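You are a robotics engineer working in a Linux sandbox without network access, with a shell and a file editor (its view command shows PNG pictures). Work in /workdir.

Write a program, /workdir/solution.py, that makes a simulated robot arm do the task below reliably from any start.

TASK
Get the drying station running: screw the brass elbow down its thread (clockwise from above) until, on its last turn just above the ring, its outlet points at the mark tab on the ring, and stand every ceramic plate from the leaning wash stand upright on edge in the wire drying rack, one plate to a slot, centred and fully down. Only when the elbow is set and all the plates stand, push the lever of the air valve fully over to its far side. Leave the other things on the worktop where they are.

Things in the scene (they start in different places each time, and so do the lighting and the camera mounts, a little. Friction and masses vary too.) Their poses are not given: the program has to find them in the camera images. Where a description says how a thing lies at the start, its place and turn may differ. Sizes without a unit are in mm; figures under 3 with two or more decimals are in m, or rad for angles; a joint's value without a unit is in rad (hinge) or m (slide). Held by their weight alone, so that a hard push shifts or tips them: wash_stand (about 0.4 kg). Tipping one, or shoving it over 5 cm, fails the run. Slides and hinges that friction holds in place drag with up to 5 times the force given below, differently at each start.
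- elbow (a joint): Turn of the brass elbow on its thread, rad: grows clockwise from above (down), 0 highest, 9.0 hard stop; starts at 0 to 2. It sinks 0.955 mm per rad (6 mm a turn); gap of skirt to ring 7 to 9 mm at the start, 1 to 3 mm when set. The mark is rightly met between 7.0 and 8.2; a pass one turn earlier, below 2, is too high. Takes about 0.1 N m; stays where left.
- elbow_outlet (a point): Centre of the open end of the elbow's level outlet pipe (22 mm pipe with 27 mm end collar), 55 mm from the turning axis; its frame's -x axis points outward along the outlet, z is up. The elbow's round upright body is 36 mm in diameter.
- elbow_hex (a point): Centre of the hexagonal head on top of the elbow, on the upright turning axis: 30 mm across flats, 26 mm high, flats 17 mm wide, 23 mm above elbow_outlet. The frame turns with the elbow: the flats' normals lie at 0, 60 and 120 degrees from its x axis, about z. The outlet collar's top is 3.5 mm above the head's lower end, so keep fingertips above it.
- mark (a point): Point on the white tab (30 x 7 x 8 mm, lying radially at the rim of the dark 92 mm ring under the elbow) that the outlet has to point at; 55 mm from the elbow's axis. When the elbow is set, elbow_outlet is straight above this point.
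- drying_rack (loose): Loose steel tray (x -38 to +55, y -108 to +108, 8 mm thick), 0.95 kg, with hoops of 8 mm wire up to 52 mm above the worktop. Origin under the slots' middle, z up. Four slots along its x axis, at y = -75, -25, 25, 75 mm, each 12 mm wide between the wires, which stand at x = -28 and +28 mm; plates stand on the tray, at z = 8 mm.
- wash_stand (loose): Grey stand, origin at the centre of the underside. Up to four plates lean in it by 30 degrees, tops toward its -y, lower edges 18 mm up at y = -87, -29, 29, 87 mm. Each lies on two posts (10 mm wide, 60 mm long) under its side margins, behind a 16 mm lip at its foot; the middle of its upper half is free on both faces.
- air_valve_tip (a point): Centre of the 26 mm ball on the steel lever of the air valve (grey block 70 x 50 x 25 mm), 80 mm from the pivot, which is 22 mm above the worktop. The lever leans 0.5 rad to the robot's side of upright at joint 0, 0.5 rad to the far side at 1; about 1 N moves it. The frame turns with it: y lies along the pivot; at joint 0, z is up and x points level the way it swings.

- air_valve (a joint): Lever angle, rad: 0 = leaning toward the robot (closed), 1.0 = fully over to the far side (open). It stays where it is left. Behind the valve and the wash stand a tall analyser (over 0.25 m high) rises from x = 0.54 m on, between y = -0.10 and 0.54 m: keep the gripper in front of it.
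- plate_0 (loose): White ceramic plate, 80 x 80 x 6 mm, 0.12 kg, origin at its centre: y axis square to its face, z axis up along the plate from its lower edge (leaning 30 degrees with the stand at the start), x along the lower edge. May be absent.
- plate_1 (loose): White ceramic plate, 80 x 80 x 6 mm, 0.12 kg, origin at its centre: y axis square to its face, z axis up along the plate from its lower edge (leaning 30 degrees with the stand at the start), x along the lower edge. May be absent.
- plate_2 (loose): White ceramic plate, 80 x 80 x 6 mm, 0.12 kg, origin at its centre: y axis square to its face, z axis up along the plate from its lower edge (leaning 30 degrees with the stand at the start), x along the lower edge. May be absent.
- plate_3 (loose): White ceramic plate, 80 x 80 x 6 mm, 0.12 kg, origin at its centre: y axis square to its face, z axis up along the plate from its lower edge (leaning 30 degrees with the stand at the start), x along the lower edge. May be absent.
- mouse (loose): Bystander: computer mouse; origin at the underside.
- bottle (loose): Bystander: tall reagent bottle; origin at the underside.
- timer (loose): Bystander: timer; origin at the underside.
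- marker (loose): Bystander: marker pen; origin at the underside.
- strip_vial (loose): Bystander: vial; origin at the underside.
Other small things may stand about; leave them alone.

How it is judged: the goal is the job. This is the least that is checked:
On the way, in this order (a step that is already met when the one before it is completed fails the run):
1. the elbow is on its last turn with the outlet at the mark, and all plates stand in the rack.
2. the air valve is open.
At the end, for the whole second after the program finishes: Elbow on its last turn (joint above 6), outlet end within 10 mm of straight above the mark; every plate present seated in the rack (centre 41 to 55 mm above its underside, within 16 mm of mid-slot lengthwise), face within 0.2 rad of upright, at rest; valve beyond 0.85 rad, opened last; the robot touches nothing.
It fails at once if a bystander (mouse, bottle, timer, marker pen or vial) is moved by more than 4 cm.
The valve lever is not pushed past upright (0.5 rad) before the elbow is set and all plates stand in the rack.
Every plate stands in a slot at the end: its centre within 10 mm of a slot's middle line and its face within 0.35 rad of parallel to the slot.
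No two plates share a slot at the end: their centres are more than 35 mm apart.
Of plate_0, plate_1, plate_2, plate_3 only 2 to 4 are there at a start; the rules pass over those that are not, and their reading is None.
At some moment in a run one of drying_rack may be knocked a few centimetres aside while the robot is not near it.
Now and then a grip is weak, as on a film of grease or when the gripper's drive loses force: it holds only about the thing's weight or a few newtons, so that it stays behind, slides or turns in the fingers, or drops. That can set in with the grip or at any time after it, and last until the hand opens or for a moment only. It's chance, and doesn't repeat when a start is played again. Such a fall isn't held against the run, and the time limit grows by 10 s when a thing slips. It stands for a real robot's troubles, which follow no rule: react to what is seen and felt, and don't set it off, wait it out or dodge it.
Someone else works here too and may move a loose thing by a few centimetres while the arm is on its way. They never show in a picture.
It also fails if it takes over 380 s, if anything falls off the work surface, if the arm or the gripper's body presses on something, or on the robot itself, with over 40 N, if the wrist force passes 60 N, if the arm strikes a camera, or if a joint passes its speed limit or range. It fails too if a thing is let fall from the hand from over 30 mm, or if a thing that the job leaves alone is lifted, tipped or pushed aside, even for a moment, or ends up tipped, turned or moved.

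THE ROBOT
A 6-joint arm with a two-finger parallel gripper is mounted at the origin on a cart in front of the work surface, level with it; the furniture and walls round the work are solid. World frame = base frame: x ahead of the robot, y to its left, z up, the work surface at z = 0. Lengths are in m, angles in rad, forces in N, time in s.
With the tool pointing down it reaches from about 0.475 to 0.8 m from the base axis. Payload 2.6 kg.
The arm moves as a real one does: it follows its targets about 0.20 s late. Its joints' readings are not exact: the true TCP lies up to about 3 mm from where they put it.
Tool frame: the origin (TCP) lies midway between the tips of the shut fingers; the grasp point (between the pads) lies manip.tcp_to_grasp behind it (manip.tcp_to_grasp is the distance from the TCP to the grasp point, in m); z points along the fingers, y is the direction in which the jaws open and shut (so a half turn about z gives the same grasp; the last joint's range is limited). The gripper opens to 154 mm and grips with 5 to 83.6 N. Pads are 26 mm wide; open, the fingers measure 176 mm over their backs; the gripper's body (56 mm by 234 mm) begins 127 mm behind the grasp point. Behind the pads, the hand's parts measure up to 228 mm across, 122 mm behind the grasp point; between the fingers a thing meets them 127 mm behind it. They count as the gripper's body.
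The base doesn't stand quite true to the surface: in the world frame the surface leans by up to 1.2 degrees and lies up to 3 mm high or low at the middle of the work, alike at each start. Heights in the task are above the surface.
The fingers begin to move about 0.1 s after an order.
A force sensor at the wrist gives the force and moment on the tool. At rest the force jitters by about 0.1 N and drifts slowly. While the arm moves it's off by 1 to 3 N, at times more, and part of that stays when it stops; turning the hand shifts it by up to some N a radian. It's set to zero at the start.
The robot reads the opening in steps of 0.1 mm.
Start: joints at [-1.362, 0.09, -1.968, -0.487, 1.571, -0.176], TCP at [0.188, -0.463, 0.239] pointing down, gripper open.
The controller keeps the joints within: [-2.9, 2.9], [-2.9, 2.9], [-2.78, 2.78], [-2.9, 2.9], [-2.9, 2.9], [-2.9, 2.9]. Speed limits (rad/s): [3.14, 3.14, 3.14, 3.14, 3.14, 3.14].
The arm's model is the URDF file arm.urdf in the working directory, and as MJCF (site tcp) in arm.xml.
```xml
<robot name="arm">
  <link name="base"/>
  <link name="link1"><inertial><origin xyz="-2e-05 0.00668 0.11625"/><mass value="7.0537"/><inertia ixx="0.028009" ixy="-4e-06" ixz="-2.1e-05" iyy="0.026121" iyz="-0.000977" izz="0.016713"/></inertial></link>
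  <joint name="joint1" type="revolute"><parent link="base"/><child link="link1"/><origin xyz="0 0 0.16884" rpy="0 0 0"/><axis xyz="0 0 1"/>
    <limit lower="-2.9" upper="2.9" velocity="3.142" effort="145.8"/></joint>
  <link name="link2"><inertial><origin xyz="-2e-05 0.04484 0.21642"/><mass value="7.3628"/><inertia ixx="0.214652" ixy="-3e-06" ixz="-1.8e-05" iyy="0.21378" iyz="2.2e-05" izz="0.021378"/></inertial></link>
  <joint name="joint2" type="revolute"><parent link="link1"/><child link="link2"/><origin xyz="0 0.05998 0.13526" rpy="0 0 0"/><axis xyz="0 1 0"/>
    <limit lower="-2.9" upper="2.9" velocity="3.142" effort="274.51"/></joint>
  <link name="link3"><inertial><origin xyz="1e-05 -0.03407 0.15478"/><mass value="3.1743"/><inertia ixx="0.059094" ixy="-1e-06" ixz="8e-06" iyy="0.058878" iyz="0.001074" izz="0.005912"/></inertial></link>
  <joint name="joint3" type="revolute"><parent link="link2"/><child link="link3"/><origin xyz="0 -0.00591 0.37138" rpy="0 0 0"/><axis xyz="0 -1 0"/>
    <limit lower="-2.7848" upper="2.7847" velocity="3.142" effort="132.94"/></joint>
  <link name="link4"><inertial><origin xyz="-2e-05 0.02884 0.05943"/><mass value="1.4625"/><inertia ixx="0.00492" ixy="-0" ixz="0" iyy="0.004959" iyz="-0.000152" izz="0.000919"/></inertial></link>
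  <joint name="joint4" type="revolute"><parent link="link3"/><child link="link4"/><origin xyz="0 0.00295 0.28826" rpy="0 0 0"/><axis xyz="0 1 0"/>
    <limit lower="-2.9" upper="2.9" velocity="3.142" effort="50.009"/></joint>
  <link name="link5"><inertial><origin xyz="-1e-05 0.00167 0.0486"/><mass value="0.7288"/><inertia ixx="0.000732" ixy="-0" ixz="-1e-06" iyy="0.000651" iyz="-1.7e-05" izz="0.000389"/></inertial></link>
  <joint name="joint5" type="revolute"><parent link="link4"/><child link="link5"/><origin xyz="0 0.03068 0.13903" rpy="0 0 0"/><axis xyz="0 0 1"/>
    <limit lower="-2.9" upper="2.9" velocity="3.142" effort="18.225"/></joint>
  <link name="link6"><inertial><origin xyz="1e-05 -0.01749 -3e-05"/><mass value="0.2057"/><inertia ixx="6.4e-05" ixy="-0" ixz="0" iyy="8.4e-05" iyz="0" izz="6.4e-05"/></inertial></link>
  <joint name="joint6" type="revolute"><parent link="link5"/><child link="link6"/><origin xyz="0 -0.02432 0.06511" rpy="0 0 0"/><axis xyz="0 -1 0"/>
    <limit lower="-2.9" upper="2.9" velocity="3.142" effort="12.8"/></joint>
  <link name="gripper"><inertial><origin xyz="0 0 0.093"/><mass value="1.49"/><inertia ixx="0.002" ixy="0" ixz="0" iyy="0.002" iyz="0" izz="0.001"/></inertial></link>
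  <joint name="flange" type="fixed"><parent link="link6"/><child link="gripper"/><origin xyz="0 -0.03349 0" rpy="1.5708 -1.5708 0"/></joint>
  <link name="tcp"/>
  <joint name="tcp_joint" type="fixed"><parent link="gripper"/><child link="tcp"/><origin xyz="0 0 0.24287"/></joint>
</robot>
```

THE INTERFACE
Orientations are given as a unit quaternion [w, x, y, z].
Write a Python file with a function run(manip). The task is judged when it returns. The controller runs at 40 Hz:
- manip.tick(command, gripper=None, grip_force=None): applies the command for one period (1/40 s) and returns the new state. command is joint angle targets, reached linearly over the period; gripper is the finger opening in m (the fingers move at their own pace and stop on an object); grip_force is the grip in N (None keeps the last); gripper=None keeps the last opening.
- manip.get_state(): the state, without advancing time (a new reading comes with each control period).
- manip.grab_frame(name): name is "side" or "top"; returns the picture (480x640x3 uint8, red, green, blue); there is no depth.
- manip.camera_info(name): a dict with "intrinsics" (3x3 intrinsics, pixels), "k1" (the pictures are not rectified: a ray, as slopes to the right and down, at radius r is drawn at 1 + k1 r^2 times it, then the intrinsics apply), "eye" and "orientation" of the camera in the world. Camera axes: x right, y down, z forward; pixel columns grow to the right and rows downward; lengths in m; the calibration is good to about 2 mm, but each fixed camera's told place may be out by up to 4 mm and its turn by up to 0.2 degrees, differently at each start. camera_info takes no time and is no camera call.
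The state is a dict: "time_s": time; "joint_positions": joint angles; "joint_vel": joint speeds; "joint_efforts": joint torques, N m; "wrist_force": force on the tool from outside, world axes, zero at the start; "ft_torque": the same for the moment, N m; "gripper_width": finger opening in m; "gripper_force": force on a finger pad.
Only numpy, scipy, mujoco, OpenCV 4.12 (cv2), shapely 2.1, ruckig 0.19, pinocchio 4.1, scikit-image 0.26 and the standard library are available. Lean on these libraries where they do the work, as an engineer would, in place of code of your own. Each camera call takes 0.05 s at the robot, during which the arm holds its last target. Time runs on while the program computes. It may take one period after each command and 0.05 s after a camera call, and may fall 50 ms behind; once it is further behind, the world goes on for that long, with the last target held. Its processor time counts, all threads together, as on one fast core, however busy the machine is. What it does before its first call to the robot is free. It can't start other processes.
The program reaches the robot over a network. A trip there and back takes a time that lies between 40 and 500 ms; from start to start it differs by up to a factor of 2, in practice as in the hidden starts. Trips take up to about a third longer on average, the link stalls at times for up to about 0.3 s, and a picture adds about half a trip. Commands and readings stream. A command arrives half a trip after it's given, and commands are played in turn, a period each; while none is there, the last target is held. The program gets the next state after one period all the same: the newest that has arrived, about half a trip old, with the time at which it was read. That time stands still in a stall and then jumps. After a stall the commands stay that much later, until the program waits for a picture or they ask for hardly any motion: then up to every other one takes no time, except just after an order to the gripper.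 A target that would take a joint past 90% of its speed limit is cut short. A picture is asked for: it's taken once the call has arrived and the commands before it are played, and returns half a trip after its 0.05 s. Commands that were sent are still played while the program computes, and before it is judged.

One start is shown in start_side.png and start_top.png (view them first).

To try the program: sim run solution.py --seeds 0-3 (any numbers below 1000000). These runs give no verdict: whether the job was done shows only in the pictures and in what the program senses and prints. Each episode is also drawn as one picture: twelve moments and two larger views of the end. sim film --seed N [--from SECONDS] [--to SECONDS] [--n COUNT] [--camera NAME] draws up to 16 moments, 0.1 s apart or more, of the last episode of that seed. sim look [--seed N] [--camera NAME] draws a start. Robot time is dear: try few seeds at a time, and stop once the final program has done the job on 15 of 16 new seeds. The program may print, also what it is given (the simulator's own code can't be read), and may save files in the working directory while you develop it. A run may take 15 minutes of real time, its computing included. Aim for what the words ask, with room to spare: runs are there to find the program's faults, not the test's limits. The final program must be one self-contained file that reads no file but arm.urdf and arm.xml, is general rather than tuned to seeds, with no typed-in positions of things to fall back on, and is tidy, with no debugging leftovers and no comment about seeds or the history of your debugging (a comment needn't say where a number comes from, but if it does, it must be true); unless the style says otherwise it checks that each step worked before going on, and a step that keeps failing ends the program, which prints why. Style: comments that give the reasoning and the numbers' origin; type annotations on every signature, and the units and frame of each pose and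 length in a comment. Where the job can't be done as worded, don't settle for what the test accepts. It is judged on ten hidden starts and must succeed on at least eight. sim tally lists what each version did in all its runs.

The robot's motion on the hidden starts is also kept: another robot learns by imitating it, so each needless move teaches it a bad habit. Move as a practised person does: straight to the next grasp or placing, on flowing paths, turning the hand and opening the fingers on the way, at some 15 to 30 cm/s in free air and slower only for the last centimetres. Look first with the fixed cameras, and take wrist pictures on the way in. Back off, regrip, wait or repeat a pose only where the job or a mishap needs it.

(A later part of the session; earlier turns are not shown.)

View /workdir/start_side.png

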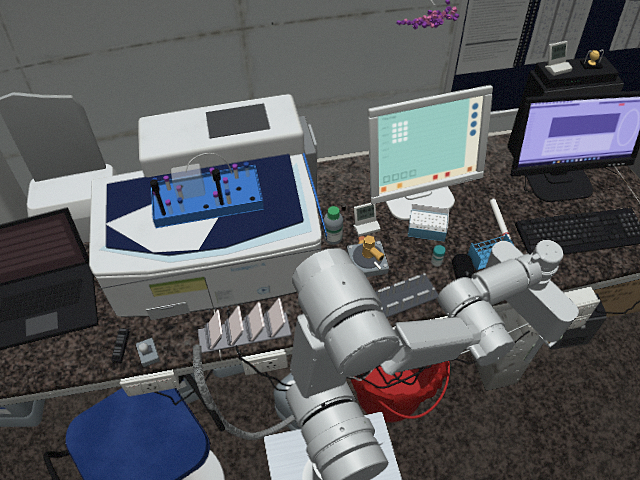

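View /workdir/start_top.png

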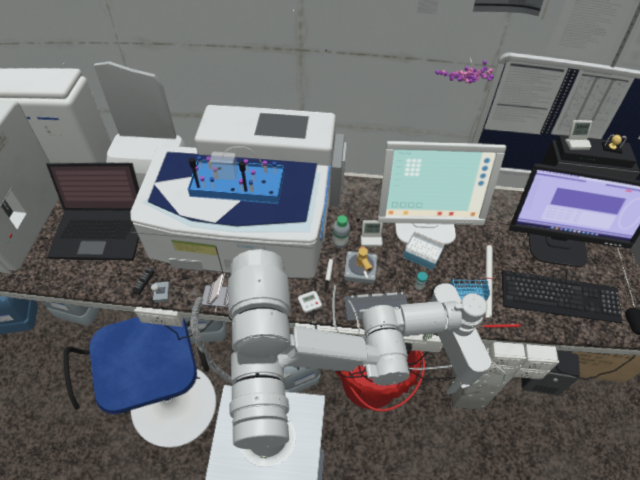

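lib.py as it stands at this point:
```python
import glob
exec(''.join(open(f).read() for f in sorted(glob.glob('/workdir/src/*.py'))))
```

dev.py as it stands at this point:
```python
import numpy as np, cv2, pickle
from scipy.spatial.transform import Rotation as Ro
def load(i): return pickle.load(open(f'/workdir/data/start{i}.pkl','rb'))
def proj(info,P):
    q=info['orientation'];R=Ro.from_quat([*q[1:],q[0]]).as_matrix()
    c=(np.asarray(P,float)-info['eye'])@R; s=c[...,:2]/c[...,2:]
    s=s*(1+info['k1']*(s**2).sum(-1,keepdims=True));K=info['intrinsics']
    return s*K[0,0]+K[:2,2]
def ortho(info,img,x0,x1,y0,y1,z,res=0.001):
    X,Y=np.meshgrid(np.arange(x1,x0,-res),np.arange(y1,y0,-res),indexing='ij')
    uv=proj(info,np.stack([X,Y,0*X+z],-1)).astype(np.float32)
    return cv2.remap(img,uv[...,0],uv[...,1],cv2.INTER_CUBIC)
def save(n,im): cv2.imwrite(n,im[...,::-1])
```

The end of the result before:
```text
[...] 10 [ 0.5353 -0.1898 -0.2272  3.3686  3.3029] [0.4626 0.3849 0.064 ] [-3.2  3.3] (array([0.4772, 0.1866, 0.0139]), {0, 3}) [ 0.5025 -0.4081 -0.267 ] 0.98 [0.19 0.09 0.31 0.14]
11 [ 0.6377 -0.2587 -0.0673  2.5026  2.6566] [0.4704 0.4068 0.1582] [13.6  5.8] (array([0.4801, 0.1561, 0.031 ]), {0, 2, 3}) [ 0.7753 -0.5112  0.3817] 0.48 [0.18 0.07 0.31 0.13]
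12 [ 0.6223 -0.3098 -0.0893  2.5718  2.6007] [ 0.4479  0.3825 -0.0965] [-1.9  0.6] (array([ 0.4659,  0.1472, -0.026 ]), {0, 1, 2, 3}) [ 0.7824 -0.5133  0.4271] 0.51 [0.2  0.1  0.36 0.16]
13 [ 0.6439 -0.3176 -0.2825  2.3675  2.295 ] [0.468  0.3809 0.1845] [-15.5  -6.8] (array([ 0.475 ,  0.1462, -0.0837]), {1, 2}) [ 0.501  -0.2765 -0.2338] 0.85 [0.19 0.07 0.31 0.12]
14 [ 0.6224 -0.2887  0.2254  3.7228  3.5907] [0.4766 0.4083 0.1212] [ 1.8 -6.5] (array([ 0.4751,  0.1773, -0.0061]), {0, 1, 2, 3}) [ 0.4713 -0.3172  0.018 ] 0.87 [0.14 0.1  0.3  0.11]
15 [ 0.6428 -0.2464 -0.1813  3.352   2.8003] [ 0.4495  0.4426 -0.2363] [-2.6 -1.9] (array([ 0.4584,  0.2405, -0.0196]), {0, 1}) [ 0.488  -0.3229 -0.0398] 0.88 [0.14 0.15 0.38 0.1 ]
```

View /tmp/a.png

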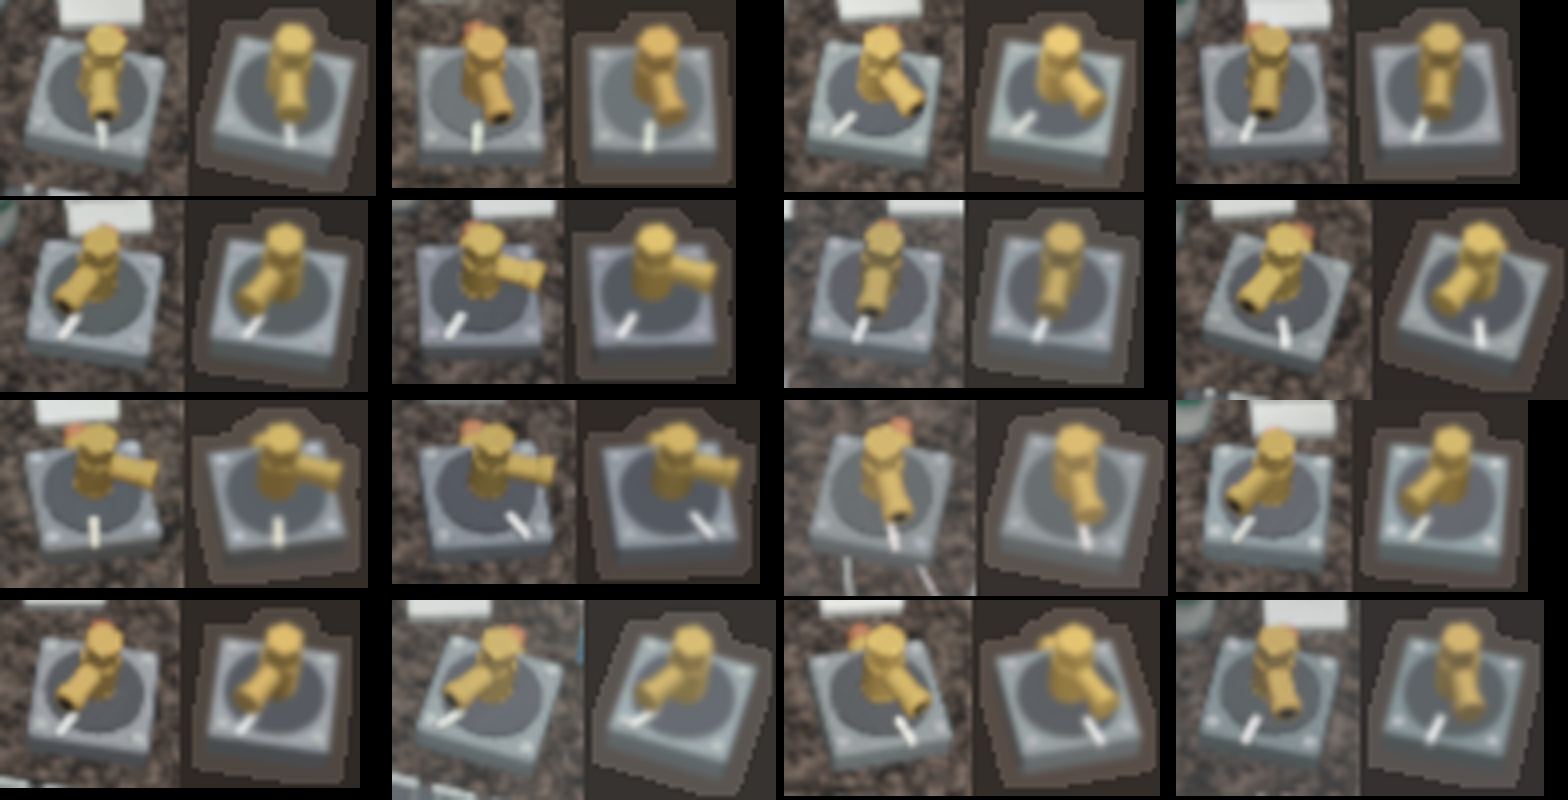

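```bash
cd /workdir; cat > src/f_arm.py <<'E'
# ---------------------------------------------------------------------------------------------
# Moving. A hand pose is (x, y, z, yaw, roll, pitch): the TCP in m, then turns in rad about z, the
# new x and the new y. With all three at zero the fingers point down and the jaws open along y.
# ---------------------------------------------------------------------------------------------

PERIOD = 1 / 40
FINGERS_DOWN = np.diag([1.0, -1.0, -1.0])
FREE_SPEED, NEAR_SPEED = 0.27, 0.07  # m/s: in free air, and for the last centimetres
TURN_SPEED = 2.2  # rad/s, 70% of the joints' limit
WRIST_RANGE = 2.8  # rad, 0.1 short of the last joint's limit
# Speeds are averaged over this window (0.5 s), which rounds the corners and softens starts and stops.
BLEND = np.hanning(22)[1:-1] / np.hanning(22).sum()

# The arm's outline as (body in arm.xml, solid in that body's frame), matched to the pictures.
ARM_SOLIDS = (
    ("link2", block("grey", (0, 0.066, 0.16), (0.076, 0.074, 0.30))),
    ("link2", rod("grey", (0, -0.005, 0.371), (0, 0.085, 0.371), 0.060)),
    ("link2", rod("grey", (0, -0.072, 0.371), (0, 0.115, 0.371), 0.053)),
    ("link3", block("grey", (0, -0.052, 0.15), (0.058, 0.045, 0.28))),
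    ("link3", rod("grey", (0, -0.09, 0.288), (0, 0.065, 0.288), 0.040)),
    ("link4", rod("grey", (0, 0.031, 0), (0, 0.031, 0.2), 0.037)),
    ("link5", rod("grey", (0, 0.035, 0.065), (0, -0.06, 0.065), 0.032)),
    ("gripper", block("grey", (0, 0, 0.055), (0.056, 0.234, 0.10))))


def hand(position: Vector, yaw: float, roll: float = 0.0, pitch: float = 0.0) -> Array:
    """A hand pose."""
    return np.array([*position, yaw, roll, pitch])


def hand_axes(pose: Array) -> Array:
    """The tool's axes as columns: across the pads, along the jaws' travel, along the fingers."""
    return turn(Z, pose[3]) @ turn(X, pose[4]) @ turn(Y, pose[5]) @ FINGERS_DOWN


def shifted(pose: Array, offset: Vector) -> Array:
    """`pose` moved by `offset` (m)."""
    return np.concatenate([pose[:3] + offset, pose[3:]])


def backed(pose: Array, distance: float) -> Array:
    """`pose` drawn back along the fingers by `distance` (m)."""
    return shifted(pose, -distance * hand_axes(pose)[:, 2])


@dataclass
class Leg:
    """A straight piece of a path."""
    goal: Array  # hand pose
    speed: float = FREE_SPEED
    opening: float | None = None  # m, ordered as the hand enters this leg


class Arm:
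    """The robot: kinematics in the bench frame, smooth paths, touch, and pictures."""

    def __init__(self, manip: Any) -> None:
        self.manip = manip
        self.model = mujoco.MjModel.from_xml_path("arm.xml")
        shoulder = self.model.body("link1")
        shoulder.pos = BENCH_TURN.inv().apply(shoulder.pos - BENCH_ORIGIN)
        shoulder.quat = np.roll(BENCH_TURN.inv().as_quat(), 1)
        self.data = mujoco.MjData(self.model)
        self.cameras = {name: Camera(name, manip.camera_info(name)) for name in BLUR}
        self.state = manip.get_state()
        self.joints = np.array(self.state["joint_positions"])  # the last target
        self.pose = self.felt()  # the last target, as a hand pose
        self.opening, self.grip = float(self.state["gripper_width"]), 20.0  # the last order; m, N
        self.forces = deque([self.state["wrist_force"]], maxlen=12)

    def forward(self, joints: Array) -> tuple[Array, Array]:
        """The TCP's position (m) and axes."""
        self.data.qpos[:] = joints
        mujoco.mj_kinematics(self.model, self.data)
        return self.data.site_xpos[0].copy(), self.data.site_xmat[0].reshape(3, 3).copy()

    def inverse(self, pose: Array) -> Array:
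        """Joint angles for `pose`, by Newton steps from the last target so that the posture is kept."""
        joints, axes, jacobian = self.joints.copy(), hand_axes(pose), np.zeros((6, 6))
        for _ in range(60):
            position, rotation = self.forward(joints)
            error = np.concatenate([pose[:3] - position, cv2.Rodrigues(axes @ rotation.T)[0].ravel()])
            if np.abs(error).max() < 2e-5:
                if (np.abs(joints) > self.model.jnt_range[:, 1] - 0.02).any():
                    break
                return joints
            mujoco.mj_comPos(self.model, self.data)
            mujoco.mj_jacSite(self.model, self.data, jacobian[:3], jacobian[3:], 0)
            step = np.linalg.solve(jacobian.T @ jacobian + 1e-6 * np.eye(6), jacobian.T @ error)
            joints += step * min(1.0, 0.4 / np.abs(step).max())
        raise Failure(f"the hand cannot reach {np.round(pose, 3)}")

    def felt(self) -> Array:
        """The hand pose by the latest joint readings."""
        joints = self.state["joint_positions"]
        position, axes = self.forward(joints)
        yaw, roll, pitch = Rotation.from_matrix(axes @ FINGERS_DOWN).as_euler("ZXY")
        rough = joints[0] - joints[5]  # the yaw with the fingers down; it tells whole turns apart
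        return hand(position, rough + wrap(yaw - rough), roll, pitch)

    @property
    def width(self) -> float:
        """The fingers' opening as read (m)."""
        return self.state["gripper_width"]

    def force(self, readings: int = 3) -> Array:
        """The wrist force (N), averaged over the latest readings."""
        return np.mean(list(self.forces)[-readings:], axis=0)

    def send(self, pose: Array) -> None:
        """One control period towards `pose`."""
        self.joints, self.pose = self.inverse(pose), pose
        self.state = self.manip.tick(self.joints, self.opening, self.grip)
        self.forces.append(self.state["wrist_force"])

    def hold(self, seconds: float, until: Callable[[], bool] | None = None) -> bool:
        """Keep the target for `seconds`; returns True early once `until` holds."""
        for _ in range(round(seconds / PERIOD)):
            self.send(self.pose)
            if until is not None and until():
                return True
        return False

    def path(self, legs: Sequence[Leg]) -> tuple[Array, dict[int, float]]:
        """One pose per period through all `legs` without a stop, and the periods of the finger orders."""
        steps, orders, start = [], {}, self.pose
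        for leg in legs:
            change = leg.goal - start
            # Tilting swings the whole forearm round the fingertips, so it goes at a third of the rate.
            seconds = max(np.linalg.norm(change[:3]) / leg.speed, abs(change[3]) / TURN_SPEED,
                          3 * np.abs(change[4:]).max() / TURN_SPEED)
            count = max(1, round(seconds / PERIOD))
            if leg.opening is not None:
                orders[len(steps) + len(BLEND) // 2 if steps else 0] = leg.opening
            steps += [change / count] * count
            start = leg.goal
        smooth = np.apply_along_axis(np.convolve, 0, np.array(steps), BLEND)
        return self.pose + np.cumsum(smooth, axis=0), orders

    def move(self, *legs: Leg, until: Callable[[], bool] | None = None) -> bool:
        """Follow `legs`; returns True, with the hand held where it was felt, if `until` cut them short."""
        poses, orders = self.path(legs)
        for i, pose in enumerate(poses):
            self.opening = orders.get(i, self.opening)
            self.send(pose)
            if until is not None and until():
                self.halt()
                return True
        return False

    def halt(self) -> None:
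        """Take back the target's lead over the arm, which would otherwise be driven home."""
        start, goal = self.pose, self.felt()
        count = 3 + int(max(np.linalg.norm((goal - start)[:3]) / 0.008, np.abs(goal - start)[3:].max() / 0.05))
        for pose in np.linspace(start, goal, count + 1)[1:]:
            self.send(pose)

    def arrived(self, tolerance: float = 0.002) -> bool:
        """Whether the arm has caught up with its target, to `tolerance` (m) and 0.02 rad."""
        error = self.felt() - self.pose
        return np.linalg.norm(error[:3]) < tolerance and np.abs(error[3:]).max() < 0.02

    def close(self, grip: float) -> None:
        """Shut the fingers with `grip` (N) and wait until they have stopped."""
        self.opening, self.grip = 0.0, grip
        widths: deque[float] = deque(maxlen=4)

        def stopped() -> bool:
            widths.append(self.width)
            pressing = self.state["gripper_force"] > 1.0 or self.width < 0.002
            return len(widths) == 4 and pressing and np.ptp(widths) < 0.0004

        self.hold(1.5, stopped)

    def open(self, opening: float) -> None:
        """Open the fingers to `opening` (m) and wait until they are seen to have let go."""
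        self.opening, before = opening, self.width
        if not self.hold(2.0, lambda: self.width > min(before + 0.002, opening - 0.001)):
            raise Failure("the fingers do not open")

    def free_pixels(self, camera: Camera, *postures: Array) -> Array:
        """The pixels that the arm leaves free in all of `postures` (joint angles)."""
        hidden = np.zeros((480, 640), np.uint8)
        fingers = ("gripper", block("grey", (0, 0, 0.175), (0.03, max(self.width, self.opening) + 0.03, 0.14)))
        for joints in postures:
            self.forward(joints)
            for name, solid in (*ARM_SOLIDS, fingers):
                body = self.data.body(name)
                pixels = camera.project(solid.quads.reshape(-1, 3) @ body.xmat.reshape(3, 3).T + body.xpos)
                cv2.fillConvexPoly(hidden, cv2.convexHull(np.round(pixels).astype(np.int32)), 1)
        return cv2.dilate(hidden, np.ones((5, 5), np.uint8)) == 0

    def look(self, name: str) -> View:
        """A picture. The arm may still be settling in it, between its last reading and its target."""
        image = self.manip.grab_frame(name)
        self.state = self.manip.get_state()
        camera = self.cameras[name]
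        return View(camera, image, self.free_pixels(camera, self.state["joint_positions"], self.joints))

    def would_see(self, name: str, pose: Array, mesh: Mesh) -> float:
        """The share of `mesh` that camera `name` would see with the hand at `pose`."""
        free = self.free_pixels(self.cameras[name], self.inverse(pose))
        return View(self.cameras[name], np.empty(0), free).share_seen(mesh)


E
cat > t5.py <<'E'
from lib import *
import dev
np.set_printoptions(precision=2,suppress=True,linewidth=200)
class M:
    def __init__(s,d): s.d=d
    def camera_info(s,n): return s.d[n]['info']
    def get_state(s): return dict(joint_positions=s.d['q'],gripper_width=.05,wrist_force=np.zeros(3))
a=Arm(M(dev.load(0))); a.opening=.05
for ry in (-.26,-.32,-.41):
  for z in (.125,.16): print('rack',ry,z,[np.array([a.would_see(c,hand((.48,ry+s,z),0),rack_model((.48,ry,0),{})) for s in SLOTS]) for c in ('top','side')])
for sy in (.135,.19,.25):
  for back in (0,.05,.1): print('stand',sy,back,[np.array([a.would_see(c,shifted(backed(hand((.47,sy+b-.027,.064),0,LEAN),.06),(0,-back,back*.3)),stand_model((.47,sy,0),{0,1,2,3})) for b in BAYS]) for c in ('top','side')])
  print('  from rack',[a.would_see('side',hand((.48,-.3+s,.06),0),stand_model((.47,sy,0),{0,1,2,3})) for s in SLOTS], 'from elbow',a.would_see('side',hand((.63,-.28,.1),0),stand_model((.47,sy,0),{0,1,2,3})))
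  print('  rack from stand',[a.would_see('top',hand((.47,sy+b-.027,.064),0,LEAN),rack_model((.48,-.26,0),{})) for b in BAYS],[a.would_see('top',hand((.47,sy+b-.027,.064),0,LEAN),elbow_model(np.array([.535,-.19,0,3,3,.1]))) for b in BAYS])
for e in ((.6,-.29),(.645,-.24),(.645,-.32),(.535,-.19)):
  print('elbow',e,[[round(a.would_see(c,hand((*e,z),-1.2),elbow_model(np.array([*e,0,3,3,.1]))),2) for z in (.1,.15,.2)] for c in ('top','side')])
# triangulate a few fixed things
d=dev.load(1)
dev.save('/tmp/a.png',np.hstack([cv2.resize(d[n]['imgs'][0][80:330,230:510],None,fx=3,fy=3,interpolation=cv2.INTER_CUBIC) for n in ('side','top')]))
E
python t5.py
```

View /tmp/a.png

```text
rack -0.26 0.125 [array([0.05, 0.21, 0.42, 0.63]), array([0.1 , 0.05, 0.1 , 0.26])]
rack -0.26 0.16 [array([0.16, 0.31, 0.5 , 0.68]), array([0.07, 0.11, 0.17, 0.33])]
rack -0.32 0.125 [array([0.08, 0.23, 0.44, 0.65]), array([0.11, 0.1 , 0.16, 0.32])]
rack -0.32 0.16 [array([0.21, 0.37, 0.55, 0.71]), array([0.11, 0.18, 0.24, 0.4 ])]
rack -0.41 0.125 [array([0.13, 0.27, 0.46, 0.67]), array([0.11, 0.17, 0.24, 0.4 ])]
rack -0.41 0.16 [array([0.29, 0.45, 0.6 , 0.75]), array([0.16, 0.28, 0.37, 0.52])]
stand 0.135 0 [array([0., 0., 0., 0.]), array([0.47, 0.36, 0.27, 0.18])]
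stand 0.135 0.05 [array([0., 0., 0., 0.]), array([0.54, 0.41, 0.3 , 0.22])]
stand 0.135 0.1 [array([0.02, 0.  , 0.  , 0.  ]), array([0.61, 0.48, 0.35, 0.25])]
  from rack [0.936307519640853, 0.8731762065095399, 0.7940516273849607, 0.7118406285072951] from elbow 0.7379349046015713
  rack from stand [0.8399511301160659, 1.0, 1.0, 1.0] [0.40921658986175113, 0.928110599078341, 1.0, 1.0]
stand 0.19 0 [array([0., 0., 0., 0.]), array([0.58, 0.49, 0.4 , 0.26])]
stand 0.19 0.05 [array([0.01, 0.  , 0.  , 0.  ]), array([0.63, 0.52, 0.44, 0.35])]
stand 0.19 0.1 [array([0.04, 0.  , 0.  , 0.  ]), array([0.71, 0.57, 0.47, 0.38])]
  from rack [1.0, 0.9947513812154696, 0.9707182320441989, 0.9193370165745857] from elbow 0.9383977900552486
  rack from stand [1.0, 1.0, 1.0, 1.0] [0.9087557603686636, 1.0, 1.0, 1.0]
stand 0.25 0 [array([0.01, 0.  , 0.  , 0.  ]), array([0.74, 0.64, 0.5 , 0.34])]
stand 0.25 0.05 [array([0.02, 0.  , 0.  , 0.  ]), array([0.77, 0.68, 0.6 , 0.46])]
stand 0.25 0.1 [array([0.05, 0.  , 0.  , 0.  ]), array([0.82, 0.71, 0.63, 0.55])]
  from rack [1.0, 1.0, 1.0, 1.0] from elbow 1.0
  rack from stand [1.0, 1.0, 1.0, 1.0] [1.0, 1.0, 1.0, 1.0]
elbow (0.6, -0.29) [[0.13, 0.39, 0.63], [0.02, 0.04, 0.06]]
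elbow (0.645, -0.24) [[0.13, 0.35, 0.58], [0.0, 0.0, 0.01]]
elbow (0.645, -0.32) [[0.18, 0.42, 0.65], [0.01, 0.04, 0.05]]
elbow (0.535, -0.19) [[0.05, 0.25, 0.5], [0.03, 0.0, 0.0]]
```

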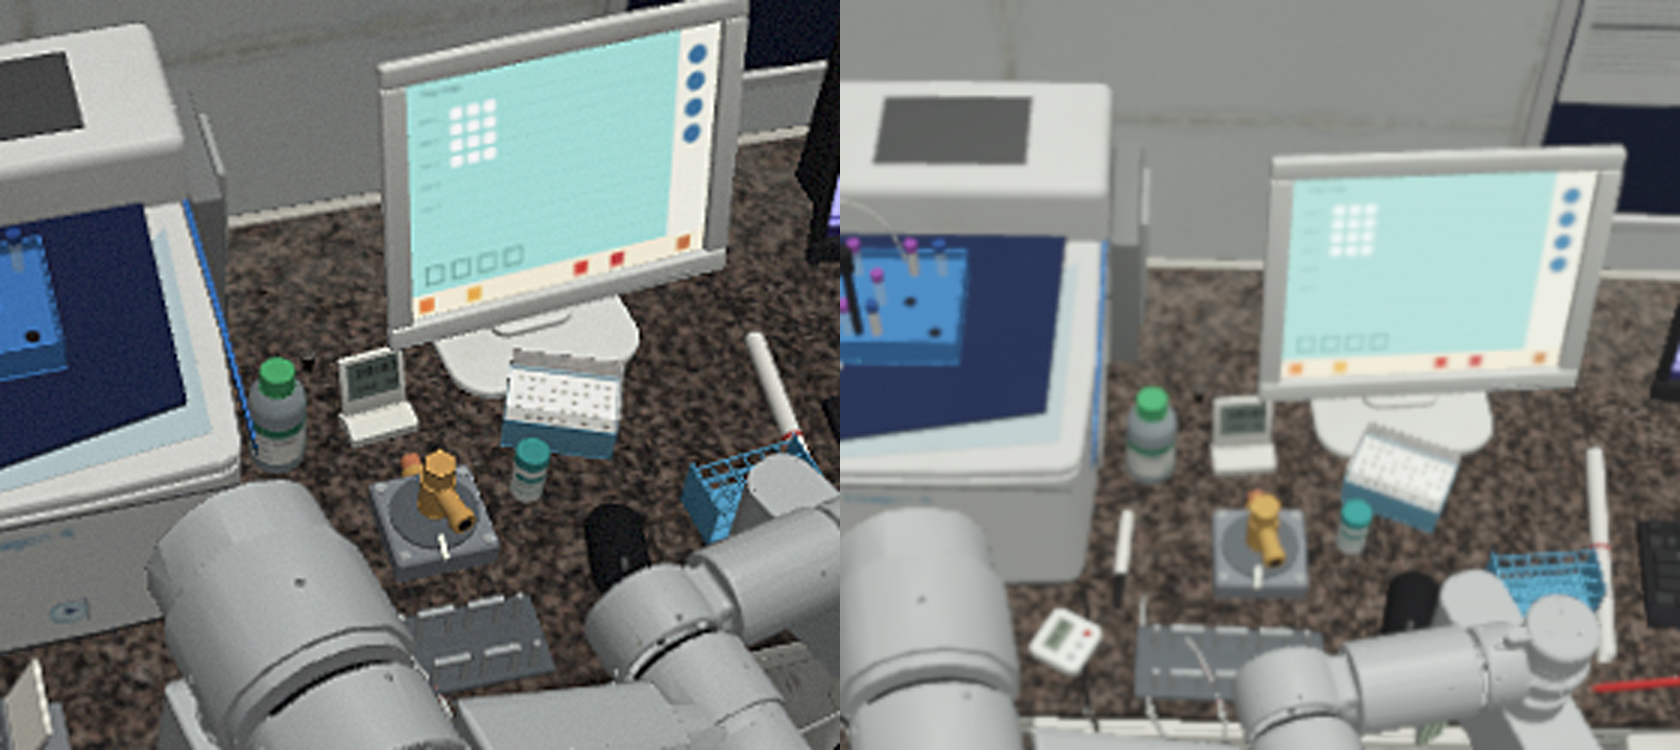

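```bash
cd /workdir; cat > src/g_elbow.py <<'E'
# ---------------------------------------------------------------------------------------------
# The elbow
# ---------------------------------------------------------------------------------------------

HEX_OPENING = 0.060  # m: 12 mm each side of the corners, more than the cameras are out
# A light first grip cannot push hard on a head that is off centre. The full grip holds the
# stiffest thread (5 x 0.1 N m) by the 17 mm flats alone, without friction.
HEX_FEEL, HEX_GRIP = 8.0, 30.0
HEX_DEPTH = 0.004  # m below the head's centre: the fingertips stay 5 mm above the outlet's collar
SCREW_SPEED = 1.8  # rad/s
MARK_TOLERANCE = 0.09  # rad: half of the 10 mm allowed at the outlet


def clear_of_analyser(pose: Array) -> bool:
    """Whether the gripper's body (56 x 234 mm, from 138 mm behind the TCP) keeps 8 mm from the analyser."""
    corners = (BOX_CORNERS * (0.056, 0.234, 0.10) - (0, 0, 0.188)) @ hand_axes(pose).T + pose[:3]
    return MultiPoint(corners[:, :2]).convex_hull.distance(ANALYSER) > 0.008


class Elbow:
    """The elbow as seen and felt, and the work of screwing it down."""

    def __init__(self, arm: Arm, seen: Array) -> None:
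        self.arm, self.seen = arm, seen
        self.axis = seen[:2].copy()  # (x, y), m
        self.mark = seen[4]  # bearing, rad
        # From 0..2 to 7..8.2 is a turn of 5 to 8.2 rad; only one such turn ends at the mark.
        self.to_go = 6.6 + wrap(seen[3] - self.mark - 6.6)  # rad, clockwise
        self.final_height = HEX_HEIGHT - THREAD * self.to_go
        self.confirmed = False
        # Least squares for the axis: the cameras' word (good to about 5 mm), then each touch.
        self.weight = np.eye(2) / 0.005 ** 2
        self.weighted_sum = self.weight @ self.axis

    def params(self) -> Array:
        """The parameters of `elbow_model` as now believed."""
        return np.array([*self.axis, self.seen[2], self.mark + self.to_go, self.mark,
                         self.final_height + THREAD * self.to_go])

    def grip_pose(self, yaw: float) -> Array:
        """The hand round the head, at `yaw` (rad)."""
        return hand((*self.axis, self.params()[5] - HEX_DEPTH), yaw)

    def touch(self, pose: Array, off_centre: float, worth: float) -> None:
        """Take in that the axis lies `off_centre` (m) along the jaws' travel from the hand at `pose`.

        One grip says nothing across the pads, but the hand turns, and so every direction comes up.
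        """
        jaws = hand_axes(pose)[:2, 1]
        weight = worth / 0.0005 ** 2
        self.weight = self.weight + weight * np.outer(jaws, jaws)
        self.weighted_sum = self.weighted_sum + weight * jaws * (jaws @ pose[:2] + off_centre)
        self.axis = np.linalg.solve(self.weight, self.weighted_sum)

    def yaw_range(self) -> tuple[float, float]:
        """The yaws (rad) that the wrist and the analyser leave, round the one with the body along x."""
        middle = self.arm.inverse(self.grip_pose(0.0))[0]
        ends = []
        for step in (-0.04, 0.04):
            yaw = -np.pi / 2
            while abs(yaw + step - middle) < WRIST_RANGE and clear_of_analyser(self.grip_pose(yaw + step)):
                yaw += step
            ends.append(yaw)
        return ends[0], ends[1]

    def next_stroke(self) -> tuple[float, float]:
        """The yaw to grip at and the clockwise angle to turn (rad): few strokes, ending near yaw 0."""
        low, high = self.yaw_range()
        # The pads meet two flats when the hand's yaw is 30 degrees off the outlet, or 60 more.
        starts = np.arange(low + (self.mark + self.to_go + np.pi / 6 - low) % (np.pi / 3), high, np.pi / 3)
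        if len(starts) == 0:
            raise Failure("the analyser leaves no room to grip the elbow")
        rooms = starts - low if self.to_go > 0 else high - starts
        needed = abs(self.to_go)
        stroke = needed if needed <= rooms.max() else min(needed / 2, rooms.max())
        starts, stroke = starts[rooms >= stroke], np.copysign(stroke, self.to_go)
        return starts[np.argmin(np.abs(starts - stroke))], stroke

    def reach(self, yaw: float) -> None:
        """Bring the open fingers round the head at `yaw`; if they are round it already, just turn back."""
        arm, goal = self.arm, self.grip_pose(yaw)
        if np.linalg.norm(arm.pose[:3] - goal[:3]) < 0.015:
            arm.move(Leg(goal, opening=HEX_OPENING))
        else:
            legs = [Leg(shifted(goal, 0.055 * Z), opening=HEX_OPENING), Leg(shifted(goal, 0.025 * Z), 0.12), Leg(goal, 0.05)]
            if arm.pose[1] > self.porch(0)[1] + 0.05:
                legs.insert(0, Leg(self.porch(arm.pose[0])))
            arm.move(*legs)
        arm.hold(0.6, arm.arrived)

    def porch(self, x: float) -> Array:
        """A pose at `x` (m) beside the analyser, from which the hand can turn to or from the elbow."""
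        return hand((x, min(self.axis[1] + 0.05, ANALYSER.bounds[1] - 0.14), CARRY_HEIGHT), 0.0)

    def screw(self, angle: float) -> bool:
        """Grip and turn clockwise by `angle` (rad); False if the head slipped in the fingers."""
        arm = self.arm
        rest = arm.force(6)
        arm.close(HEX_FEEL)
        if not 0.028 < arm.width < 0.052:
            return False
        # Off centre, one finger arrives first: the gap left tells how far, the force which way.
        push = (arm.force() - rest) @ hand_axes(arm.pose)[:, 1]
        self.touch(arm.felt(), np.sign(push) * (arm.width - HEX_FLATS) / 2 if abs(push) > 4 else 0.0, 1.0)
        if arm.width > HEX_FLATS + 0.002:
            arm.move(Leg(self.grip_pose(arm.pose[3]), 0.04))
        arm.grip = HEX_GRIP
        if not arm.hold(1.0, lambda: arm.width < HEX_FLATS + 0.0008):
            return False
        rates = np.full(max(1, round(abs(angle) / SCREW_SPEED / PERIOD)), 1.0)
        rates = np.convolve(rates, np.hanning(36))  # 0.9 s to speed, for the axis to be felt out
        rates = np.concatenate([rates * angle / rates.sum(), np.zeros(10)])  # and the arm's lag
        last_yaw = arm.felt()[3]
        for rate in rates:
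            felt = arm.felt()
            # The head forces the fingers apart as it slips: 2 mm are about 0.13 rad.
            if arm.width > HEX_FLATS + 0.002 or np.linalg.norm(arm.force() - rest) > 42:
                arm.halt()
                return False
            if arm.width < HEX_FLATS + 0.0005:
                self.touch(felt, 0.0, abs(felt[3] - last_yaw) / 0.15)
            last_yaw = felt[3]
            self.to_go -= rate
            goal = self.grip_pose(arm.pose[3] - rate)
            # Held off centre across the pads, the hand must circle the axis. It gives way by most
            # of that offset, and the rest eases it to the middle.
            across = hand_axes(felt)[:2, 0] @ (felt[:2] - self.axis)
            goal[:2] += 0.6 * across * hand_axes(goal)[:2, 0]
            goal[:2] = arm.pose[:2] + 0.3 * (goal[:2] - arm.pose[:2])
            arm.send(goal)
        return True

    def set(self) -> None:
        """Screw the elbow to the mark, stroke by stroke. Ends with the open fingers round the head."""
        slips = 0
        while abs(self.to_go) > 0.02:
            yaw, stroke = self.next_stroke()
            self.reach(yaw)
            held = self.screw(stroke)
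            self.arm.open(HEX_OPENING)
            if not held:
                slips += 1
                print("The elbow's head slipped in the fingers; looking where it stopped.")
                if slips > 4:
                    raise Failure("the elbow's head keeps slipping")
                self.arm.move(Leg(shifted(self.grip_pose(self.arm.pose[3]), 0.16 * Z)))
                self.arm.hold(0.6, self.arm.arrived)
                if not self.check(self.arm.look("top")):
                    raise Failure("the elbow's outlet is not to be seen")
        self.confirmed = False

    def check(self, view: View) -> bool:
        """Update the turn still to go from `view`; False if the outlet does not show in it."""
        outlet = find_outlet(view, self.params())
        if outlet is None:
            return False
        self.to_go = outlet - self.mark
        self.confirmed = abs(self.to_go) < MARK_TOLERANCE
        return True

    def exit_legs(self, x: float) -> list[Leg]:
        """Up off the head and out to the porch at `x` (m)."""
        return [Leg(shifted(self.arm.pose, 0.05 * Z), 0.15), Leg(self.porch(x))]


E
cat > src/h_job.py <<'E'
# ---------------------------------------------------------------------------------------------
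# The job
# ---------------------------------------------------------------------------------------------

GRIP_HEIGHT = 0.053  # m from a plate's lower edge to the fingertips: the whole pad is on the plate
PLATE_OPENING, RELEASE_OPENING = 0.050, 0.030  # m; the neighbours are 47 mm from a plate's middle
# The arm is stiff (15 N/mm) and hears of a touch 0.4 s late. So a plate is carried firmly but put
# down in a light grip, in which it slides up if it meets the tray or a wire.
PLATE_GRIP, LIGHT_GRIP = 25.0, 6.0
CARRY_HEIGHT = 0.175  # m, TCP: the plate in hand is 30 mm above those in the rack, and above the elbow


class Station:
    """What is known about the worktop, and the steps of the job."""

    def __init__(self, arm: Arm) -> None:
        self.arm = arm
        top, side = arm.look("top"), arm.look("side")
        # Each camera is out by some mm. Both see the valve: moving each by half their disagreement
        # makes them agree, and takes out part of the error.
        by_top, by_side = find_valve(top), find_valve(side)
        half = np.append((by_side - by_top)[:2] / 2, 0.0)
        top.camera.eye += half
        side.camera.eye -= half
        self.valve = (by_top + by_side) / 2
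        self.elbow = Elbow(arm, find_elbow(top))
        self.stand, self.bays = find_stand(side)  # (x, y, yaw), and the bays with a plate
        self.rack: Array | None = None  # (x, y, yaw); the arm hides it at the start
        self.racked: dict[int, Array] = {}  # as in `rack_model`
        self.lead_in: list[Leg] = []  # the way out of the last step, to be run into the next move

    def go(self, *legs: Leg, until: Callable[[], bool] | None = None) -> bool:
        """Leave the last place and follow `legs`, in one motion."""
        legs, self.lead_in = (*self.lead_in, *legs), []
        return self.arm.move(*legs, until=until)

    def set_elbow(self) -> None:
        """Screw the elbow down, and correct the cameras by where its axis was felt to be."""
        elbow = self.elbow
        elbow.set()
        error = np.append(elbow.axis - elbow.seen[:2], 0.0)
        for camera in self.arm.cameras.values():
            camera.eye += error
        for pose in (elbow.seen, self.valve, self.stand):
            pose[:2] += error[:2]
        self.lead_in = elbow.exit_legs(self.stand[0])
        print(f"Elbow turned; the cameras were out by {np.round(error[:2] * 1000, 1)} mm.")

    def follow(self, view: View, model: Callable[[Array], Mesh], pose: Array) -> tuple[Array, bool]:
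        """The present pose of the stand or rack last seen at `pose`, and whether it can be relied on."""
        near, likeness = fit([view], model, pose, POSE_STEPS, 4)
        print(f"  follow {view.camera.name} {view.share_seen(model(pose)):.2f} {likeness:.2f} {np.round((near - pose) * 1000, 1)}")
        if likeness > 0.8 and np.linalg.norm((near - pose)[:2]) < 0.003:
            return (near if view.share_seen(model(near)) > 0.65 else pose), True
        far, far_likeness = locate(view, model, around(pose, 0.075), pose[2] + YAWS[1:-1])
        if far_likeness > likeness:
            near, likeness = far, far_likeness
        print(f"  MOVED {view.share_seen(model(near)):.2f} {likeness:.2f} {np.round((near - pose) * 1000, 1)}")
        return near, likeness > 0.75 and view.share_seen(model(near)) > 0.35

    def stand_mesh(self, pose: Array) -> Mesh:
        """The stand with its plates, at `pose`."""
        return stand_model(pose, self.bays)

    def rack_mesh(self, pose: Array) -> Mesh:
        """The rack with its plates, at `pose`."""
        return rack_model(pose, self.racked)

    def see_stand(self, view: View) -> None:
        self.stand, sure = self.follow(view, self.stand_mesh, self.stand)
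        self.bays = filled_bays(view, self.stand, self.bays)

    def see_rack(self, view: View) -> None:
        if self.rack is None:
            self.rack, likeness = locate(view, self.rack_mesh, BESIDE_ANALYSER, YAWS)
            print("rack", self.rack, likeness)
        else:
            self.rack, sure = self.follow(view, self.rack_mesh, self.rack)
        if not self.elbow.confirmed and self.elbow.check(view):
            print("elbow off by", self.elbow.to_go)
        for slot in self.racked:
            p, l = fit([view], lambda p: rack_model(self.rack, {**self.racked, slot: p}), self.racked[slot], (0.001, 0.001, 0.015), 5)
            self.racked[slot] = p
            print("  plate", slot, np.round(p * 1000, 1), round(l, 2))

    def bay_pose(self, bay: int) -> Array:
        """The hand round the top of the plate in `bay`."""
        local = (0, BAYS[bay], BAY_HEIGHT) + turn(X, LEAN) @ Z * GRIP_HEIGHT
        return hand(turn(Z, self.stand[2]) @ local + (*self.stand[:2], 0), self.stand[2], LEAN)

    def slot_pose(self, slot: int, height: float = TRAY_TOP + GRIP_HEIGHT) -> Array:
        """The hand over `slot` with the TCP at `height` (m); by default its plate stands on the tray."""
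        return hand(turn(Z, self.rack[2]) @ (0, SLOTS[slot], height) + (*self.rack[:2], 0), self.rack[2])

    def blocked(self, direction: Array, limit: float, from_within: float, goal: Array) -> Callable[[], bool]:
        """A guard: true when the hand, within `from_within` (m) of `goal`, is pushed along `direction` with `limit` N."""
        arm, rest = self.arm, self.arm.force(12)

        def guard() -> bool:
            nonlocal rest
            if np.linalg.norm(arm.felt()[:3] - goal[:3]) > from_within:
                rest = arm.force(12)
            return (arm.force(2) - rest) @ direction > limit

        return guard

    def pick(self, bay: int) -> bool:
        arm = self.arm
        hover = backed(self.bay_pose(bay), 0.06)
        self.go(Leg(shifted(hover, (0, -0.05, 0.04)), opening=PLATE_OPENING), Leg(hover, 0.2))
        self.stand, sure = self.follow(arm.look("side"), self.stand_mesh, self.stand)
        goal = self.bay_pose(bay)
        if arm.move(Leg(backed(goal, 0.04), 0.12), Leg(goal, NEAR_SPEED), until=self.blocked(-hand_axes(goal)[:, 2], 7, 1.0, goal)):
            raise Failure("blocked")
        arm.hold(0.3, lambda: arm.arrived(0.004))
        rest = arm.force(4)
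        arm.close(PLATE_GRIP)
        print("  gripped", arm.width, np.round((arm.force() - rest) @ hand_axes(goal), 1))
        self.see_rack(arm.look("top"))
        self.lead_in = [Leg(backed(goal, 0.02), 0.1), Leg(backed(goal, 0.10), 0.22)]
        self.bays.discard(bay)
        return True

    def place(self) -> bool:
        arm = self.arm
        slot = max(set(range(4)) - set(self.racked))
        lost = lambda: arm.width < 0.003
        if self.go(Leg(self.slot_pose(max(slot, 1), CARRY_HEIGHT)), until=lost):
            arm.hold(1)
            arm.look("top"); arm.look("side")
            raise Failure("dropped")
        self.rack, sure = self.follow(arm.look("top"), self.rack_mesh, self.rack)
        goal = shifted(self.slot_pose(slot), -0.003 * Z)
        arm.grip = LIGHT_GRIP
        guard = self.blocked(Z, 4.5, 1.0, goal)
        stopped = arm.move(Leg(self.slot_pose(slot, CARRY_HEIGHT - 0.015), 0.15), Leg(self.slot_pose(slot, 0.125), 0.15), Leg(goal, NEAR_SPEED), until=guard) or arm.hold(0.5, guard)
        print("  down", stopped, np.round((arm.felt() - goal)[:3] * 1000, 1), arm.width)
        if arm.felt()[2] > goal[2] + 0.03:
            raise Failure("jam")
        arm.open(RELEASE_OPENING)
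        self.racked[slot] = np.zeros(3)
        self.see_stand(arm.look("side"))
        self.lead_in = [Leg(self.slot_pose(slot, 0.125), 0.2)]
        return True

    def open_valve(self) -> None:
        arm, valve = self.arm, self.valve

        def behind_ball(angle: float, gap: float = 0.0, height: float = 0.083) -> Array:
            ball_centre = turn(Z, valve[2]) @ X * LEVER * np.sin(angle - 0.5) + (*valve[:2], height)
            return hand(ball_centre - (BALL_RADIUS + 0.013 + gap) * X, 0.0)

        start = behind_ball(0, 0.02)
        self.go(Leg(shifted(start, (0, -0.06, 0.05)), opening=0.002), Leg(start, 0.2))
        self.see_rack(arm.look("top"))
        rest = arm.force(6)
        arm.move(Leg(behind_ball(0.85), 0.09), Leg(behind_ball(1, -0.008), 0.012), until=lambda: (rest - arm.force(2))[0] > 10)
        print("valve", arm.felt()[:3] - behind_ball(1)[:3], arm.force() - rest)
        arm.move(Leg(behind_ball(1, 0.04, 0.10), 0.12))
        arm.hold(0.3)
        view = arm.look("side")
        print(view.share_seen(valve_model(np.array([*valve[:3], 1]))), fit([view], valve_model, [*valve[:3], 1], (0.001, 0.001, 0, 0.02)))


def run(manip: Any) -> None:
    """Do the job, or print why it cannot be done."""
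    try:
        station = Station(Arm(manip))
        station.set_elbow()
        while station.bays:
            station.pick(min(station.bays))
            station.place()
        station.open_valve()
    except Failure as failure:
        print(f"Stopped: {failure}.")
E
cat > build.sh <<'E'
cat /workdir/src/*.py > /workdir/solution.py
E
cat > rec.py <<'E'
# development wrapper: runs solution.py and records everything it sees
import sys, pickle, traceback, builtins, numpy as np
sys.path.insert(0,'/workdir'); sys.dont_write_bytecode=True
import solution
class Rec:
    def __init__(s,m): s.m=m; s.tcp_to_grasp=m.tcp_to_grasp; s.log=[]; s.pics=[]
    def camera_info(s,n): return s.m.camera_info(n)
    def get_state(s): return s.m.get_state()
    def tick(s,q,g=None,f=None):
        st=s.m.tick(q,g,f); s.log.append((np.array(q),g,f,st)); return st
    def grab_frame(s,n):
        im=s.m.grab_frame(n); st=s.m.get_state()
        s.pics.append(dict(name=n,img=im,q=st['joint_positions'],t=st['time_s'],i=len(s.log),w=st['gripper_width'])); return im
def run(m,wrap=None):
    r=Rec(m); solution.print=lambda *a: builtins.print('%.1f'%m.get_state()['time_s'],*a)
    try: solution.run(wrap(r) if wrap else r)
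    except Exception: builtins.print(traceback.format_exc())
    name='data/run_%.5f.pkl'%abs(m.camera_info('side')['eye'][0])
    pickle.dump(dict(log=r.log,pics=r.pics,info={n:m.camera_info(n) for n in ('side','top')}),open(name,'wb')); builtins.print(name)
E
sh build.sh; time sim run rec.py --seeds 1,2
```

```text
seed 1: ran (25.4 s, 0.53 s of it while the program computed)
  peaks (forces smoothed over 0.04 s; joint_speed as a share of its limit): {'wrist_N': 14.72, 'joint_speed': 0.73}
  printed:
    13.6 Elbow turned; the cameras were out by [-1.  -0.8] mm.
    16.9   follow side 0.75 0.90 [-0.   0.  -1.3]
    18.7   gripped 0.0058379999999999994 [-0.   0.7 -0.7]
    18.9 rack [ 0.56036316 -0.61451146  0.07209592] 0.5522493720054626
    19.0 elbow off by 0.015072671236063151
    22.6   follow top 0.88 0.58 [  1.9   1.3 -41.8]
    22.6   MOVED 0.91 0.58 [  2.  -26.5  -2.1]
    24.0   down True [ 3.3 -4.5 52. ] 0.00695
    24.0 Stopped: jam.
    data/run_0.38403.pkl
seed 2: ran (48.53 s, 0.57 s of it while the program computed)
  peaks (forces smoothed over 0.04 s; joint_speed as a share of its limit): {'wrist_N': 34.73, 'joint_speed': 0.72}; upsets: ['drying_rack was moved 19 mm at 2.7 s']
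  printed:
    15.0 Elbow turned; the cameras were out by [-7.3 -3.9] mm.
    18.9   follow side 0.33 0.92 [-0.2  0.2 -1. ]
    21.0   gripped 0.0058379999999999994 [ 0.1 -0.1  0.9]
    21.4 rack [ 0.48748592 -0.28066391 -0.08139454] 0.8644611239433289
    21.4 elbow off by 0.01649488190646009
    24.1   follow top 0.78 0.89 [ 0.1 -0.2 -1.6]
    26.2   down True [ 1.  -1.2  1.8] 0.005977
    27.1   follow side 0.80 0.92 [ 0.6  3.1 10.2]
    27.1   MOVED 0.82 0.93 [0.1 4.4 4.5]
    30.0   follow side 0.22 0.94 [-0.1  0.2  1.2]
    32.2   gripped 0.0058379999999999994 [-0.1  0.   1.5]
    32.6   follow top 1.00 0.87 [ 0.  -0.5  0.2]
    32.6   plate 3 [ 4.2 -0.8  5.9] 0.87
    35.7   follow top 0.56 0.89 [ 0.1  0.2 -2.3]
    37.9   down True [ 0.8 -0.9  1.7] 0.005977
    38.6   follow side 0.90 0.88 [0.5 3.6 9.4]
    38.7   MOVED 0.91 0.88 [0.5 3.6 9.4]
    42.4   follow top 1.00 0.85 [ 0.  -0.3  1.6]
    42.4   plate 3 [ 4.2 -1.7 -4.4] 0.85
    42.5   plate 2 [ 4.1 -1.5 -3.2] 0.85
    45.5 valve [ 0.00225072 -0.00069731 -0.00073362] [-12.06778185  -5.00760312   3.01940349]
    47.0 0.0563564875491481 (array([0.4666104 , 0.39503999, 0.14784903, 1.        ]), 0.9252622723579407)
    data/run_0.37956.pkl
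seed 1 drawn, picture: /workdir/pics/film_23_1.png
seed 2 drawn, picture: /workdir/pics/film_23_2.png
2 run

real	0m55.946s
user	0m0.022s
sys	0m0.015s
```

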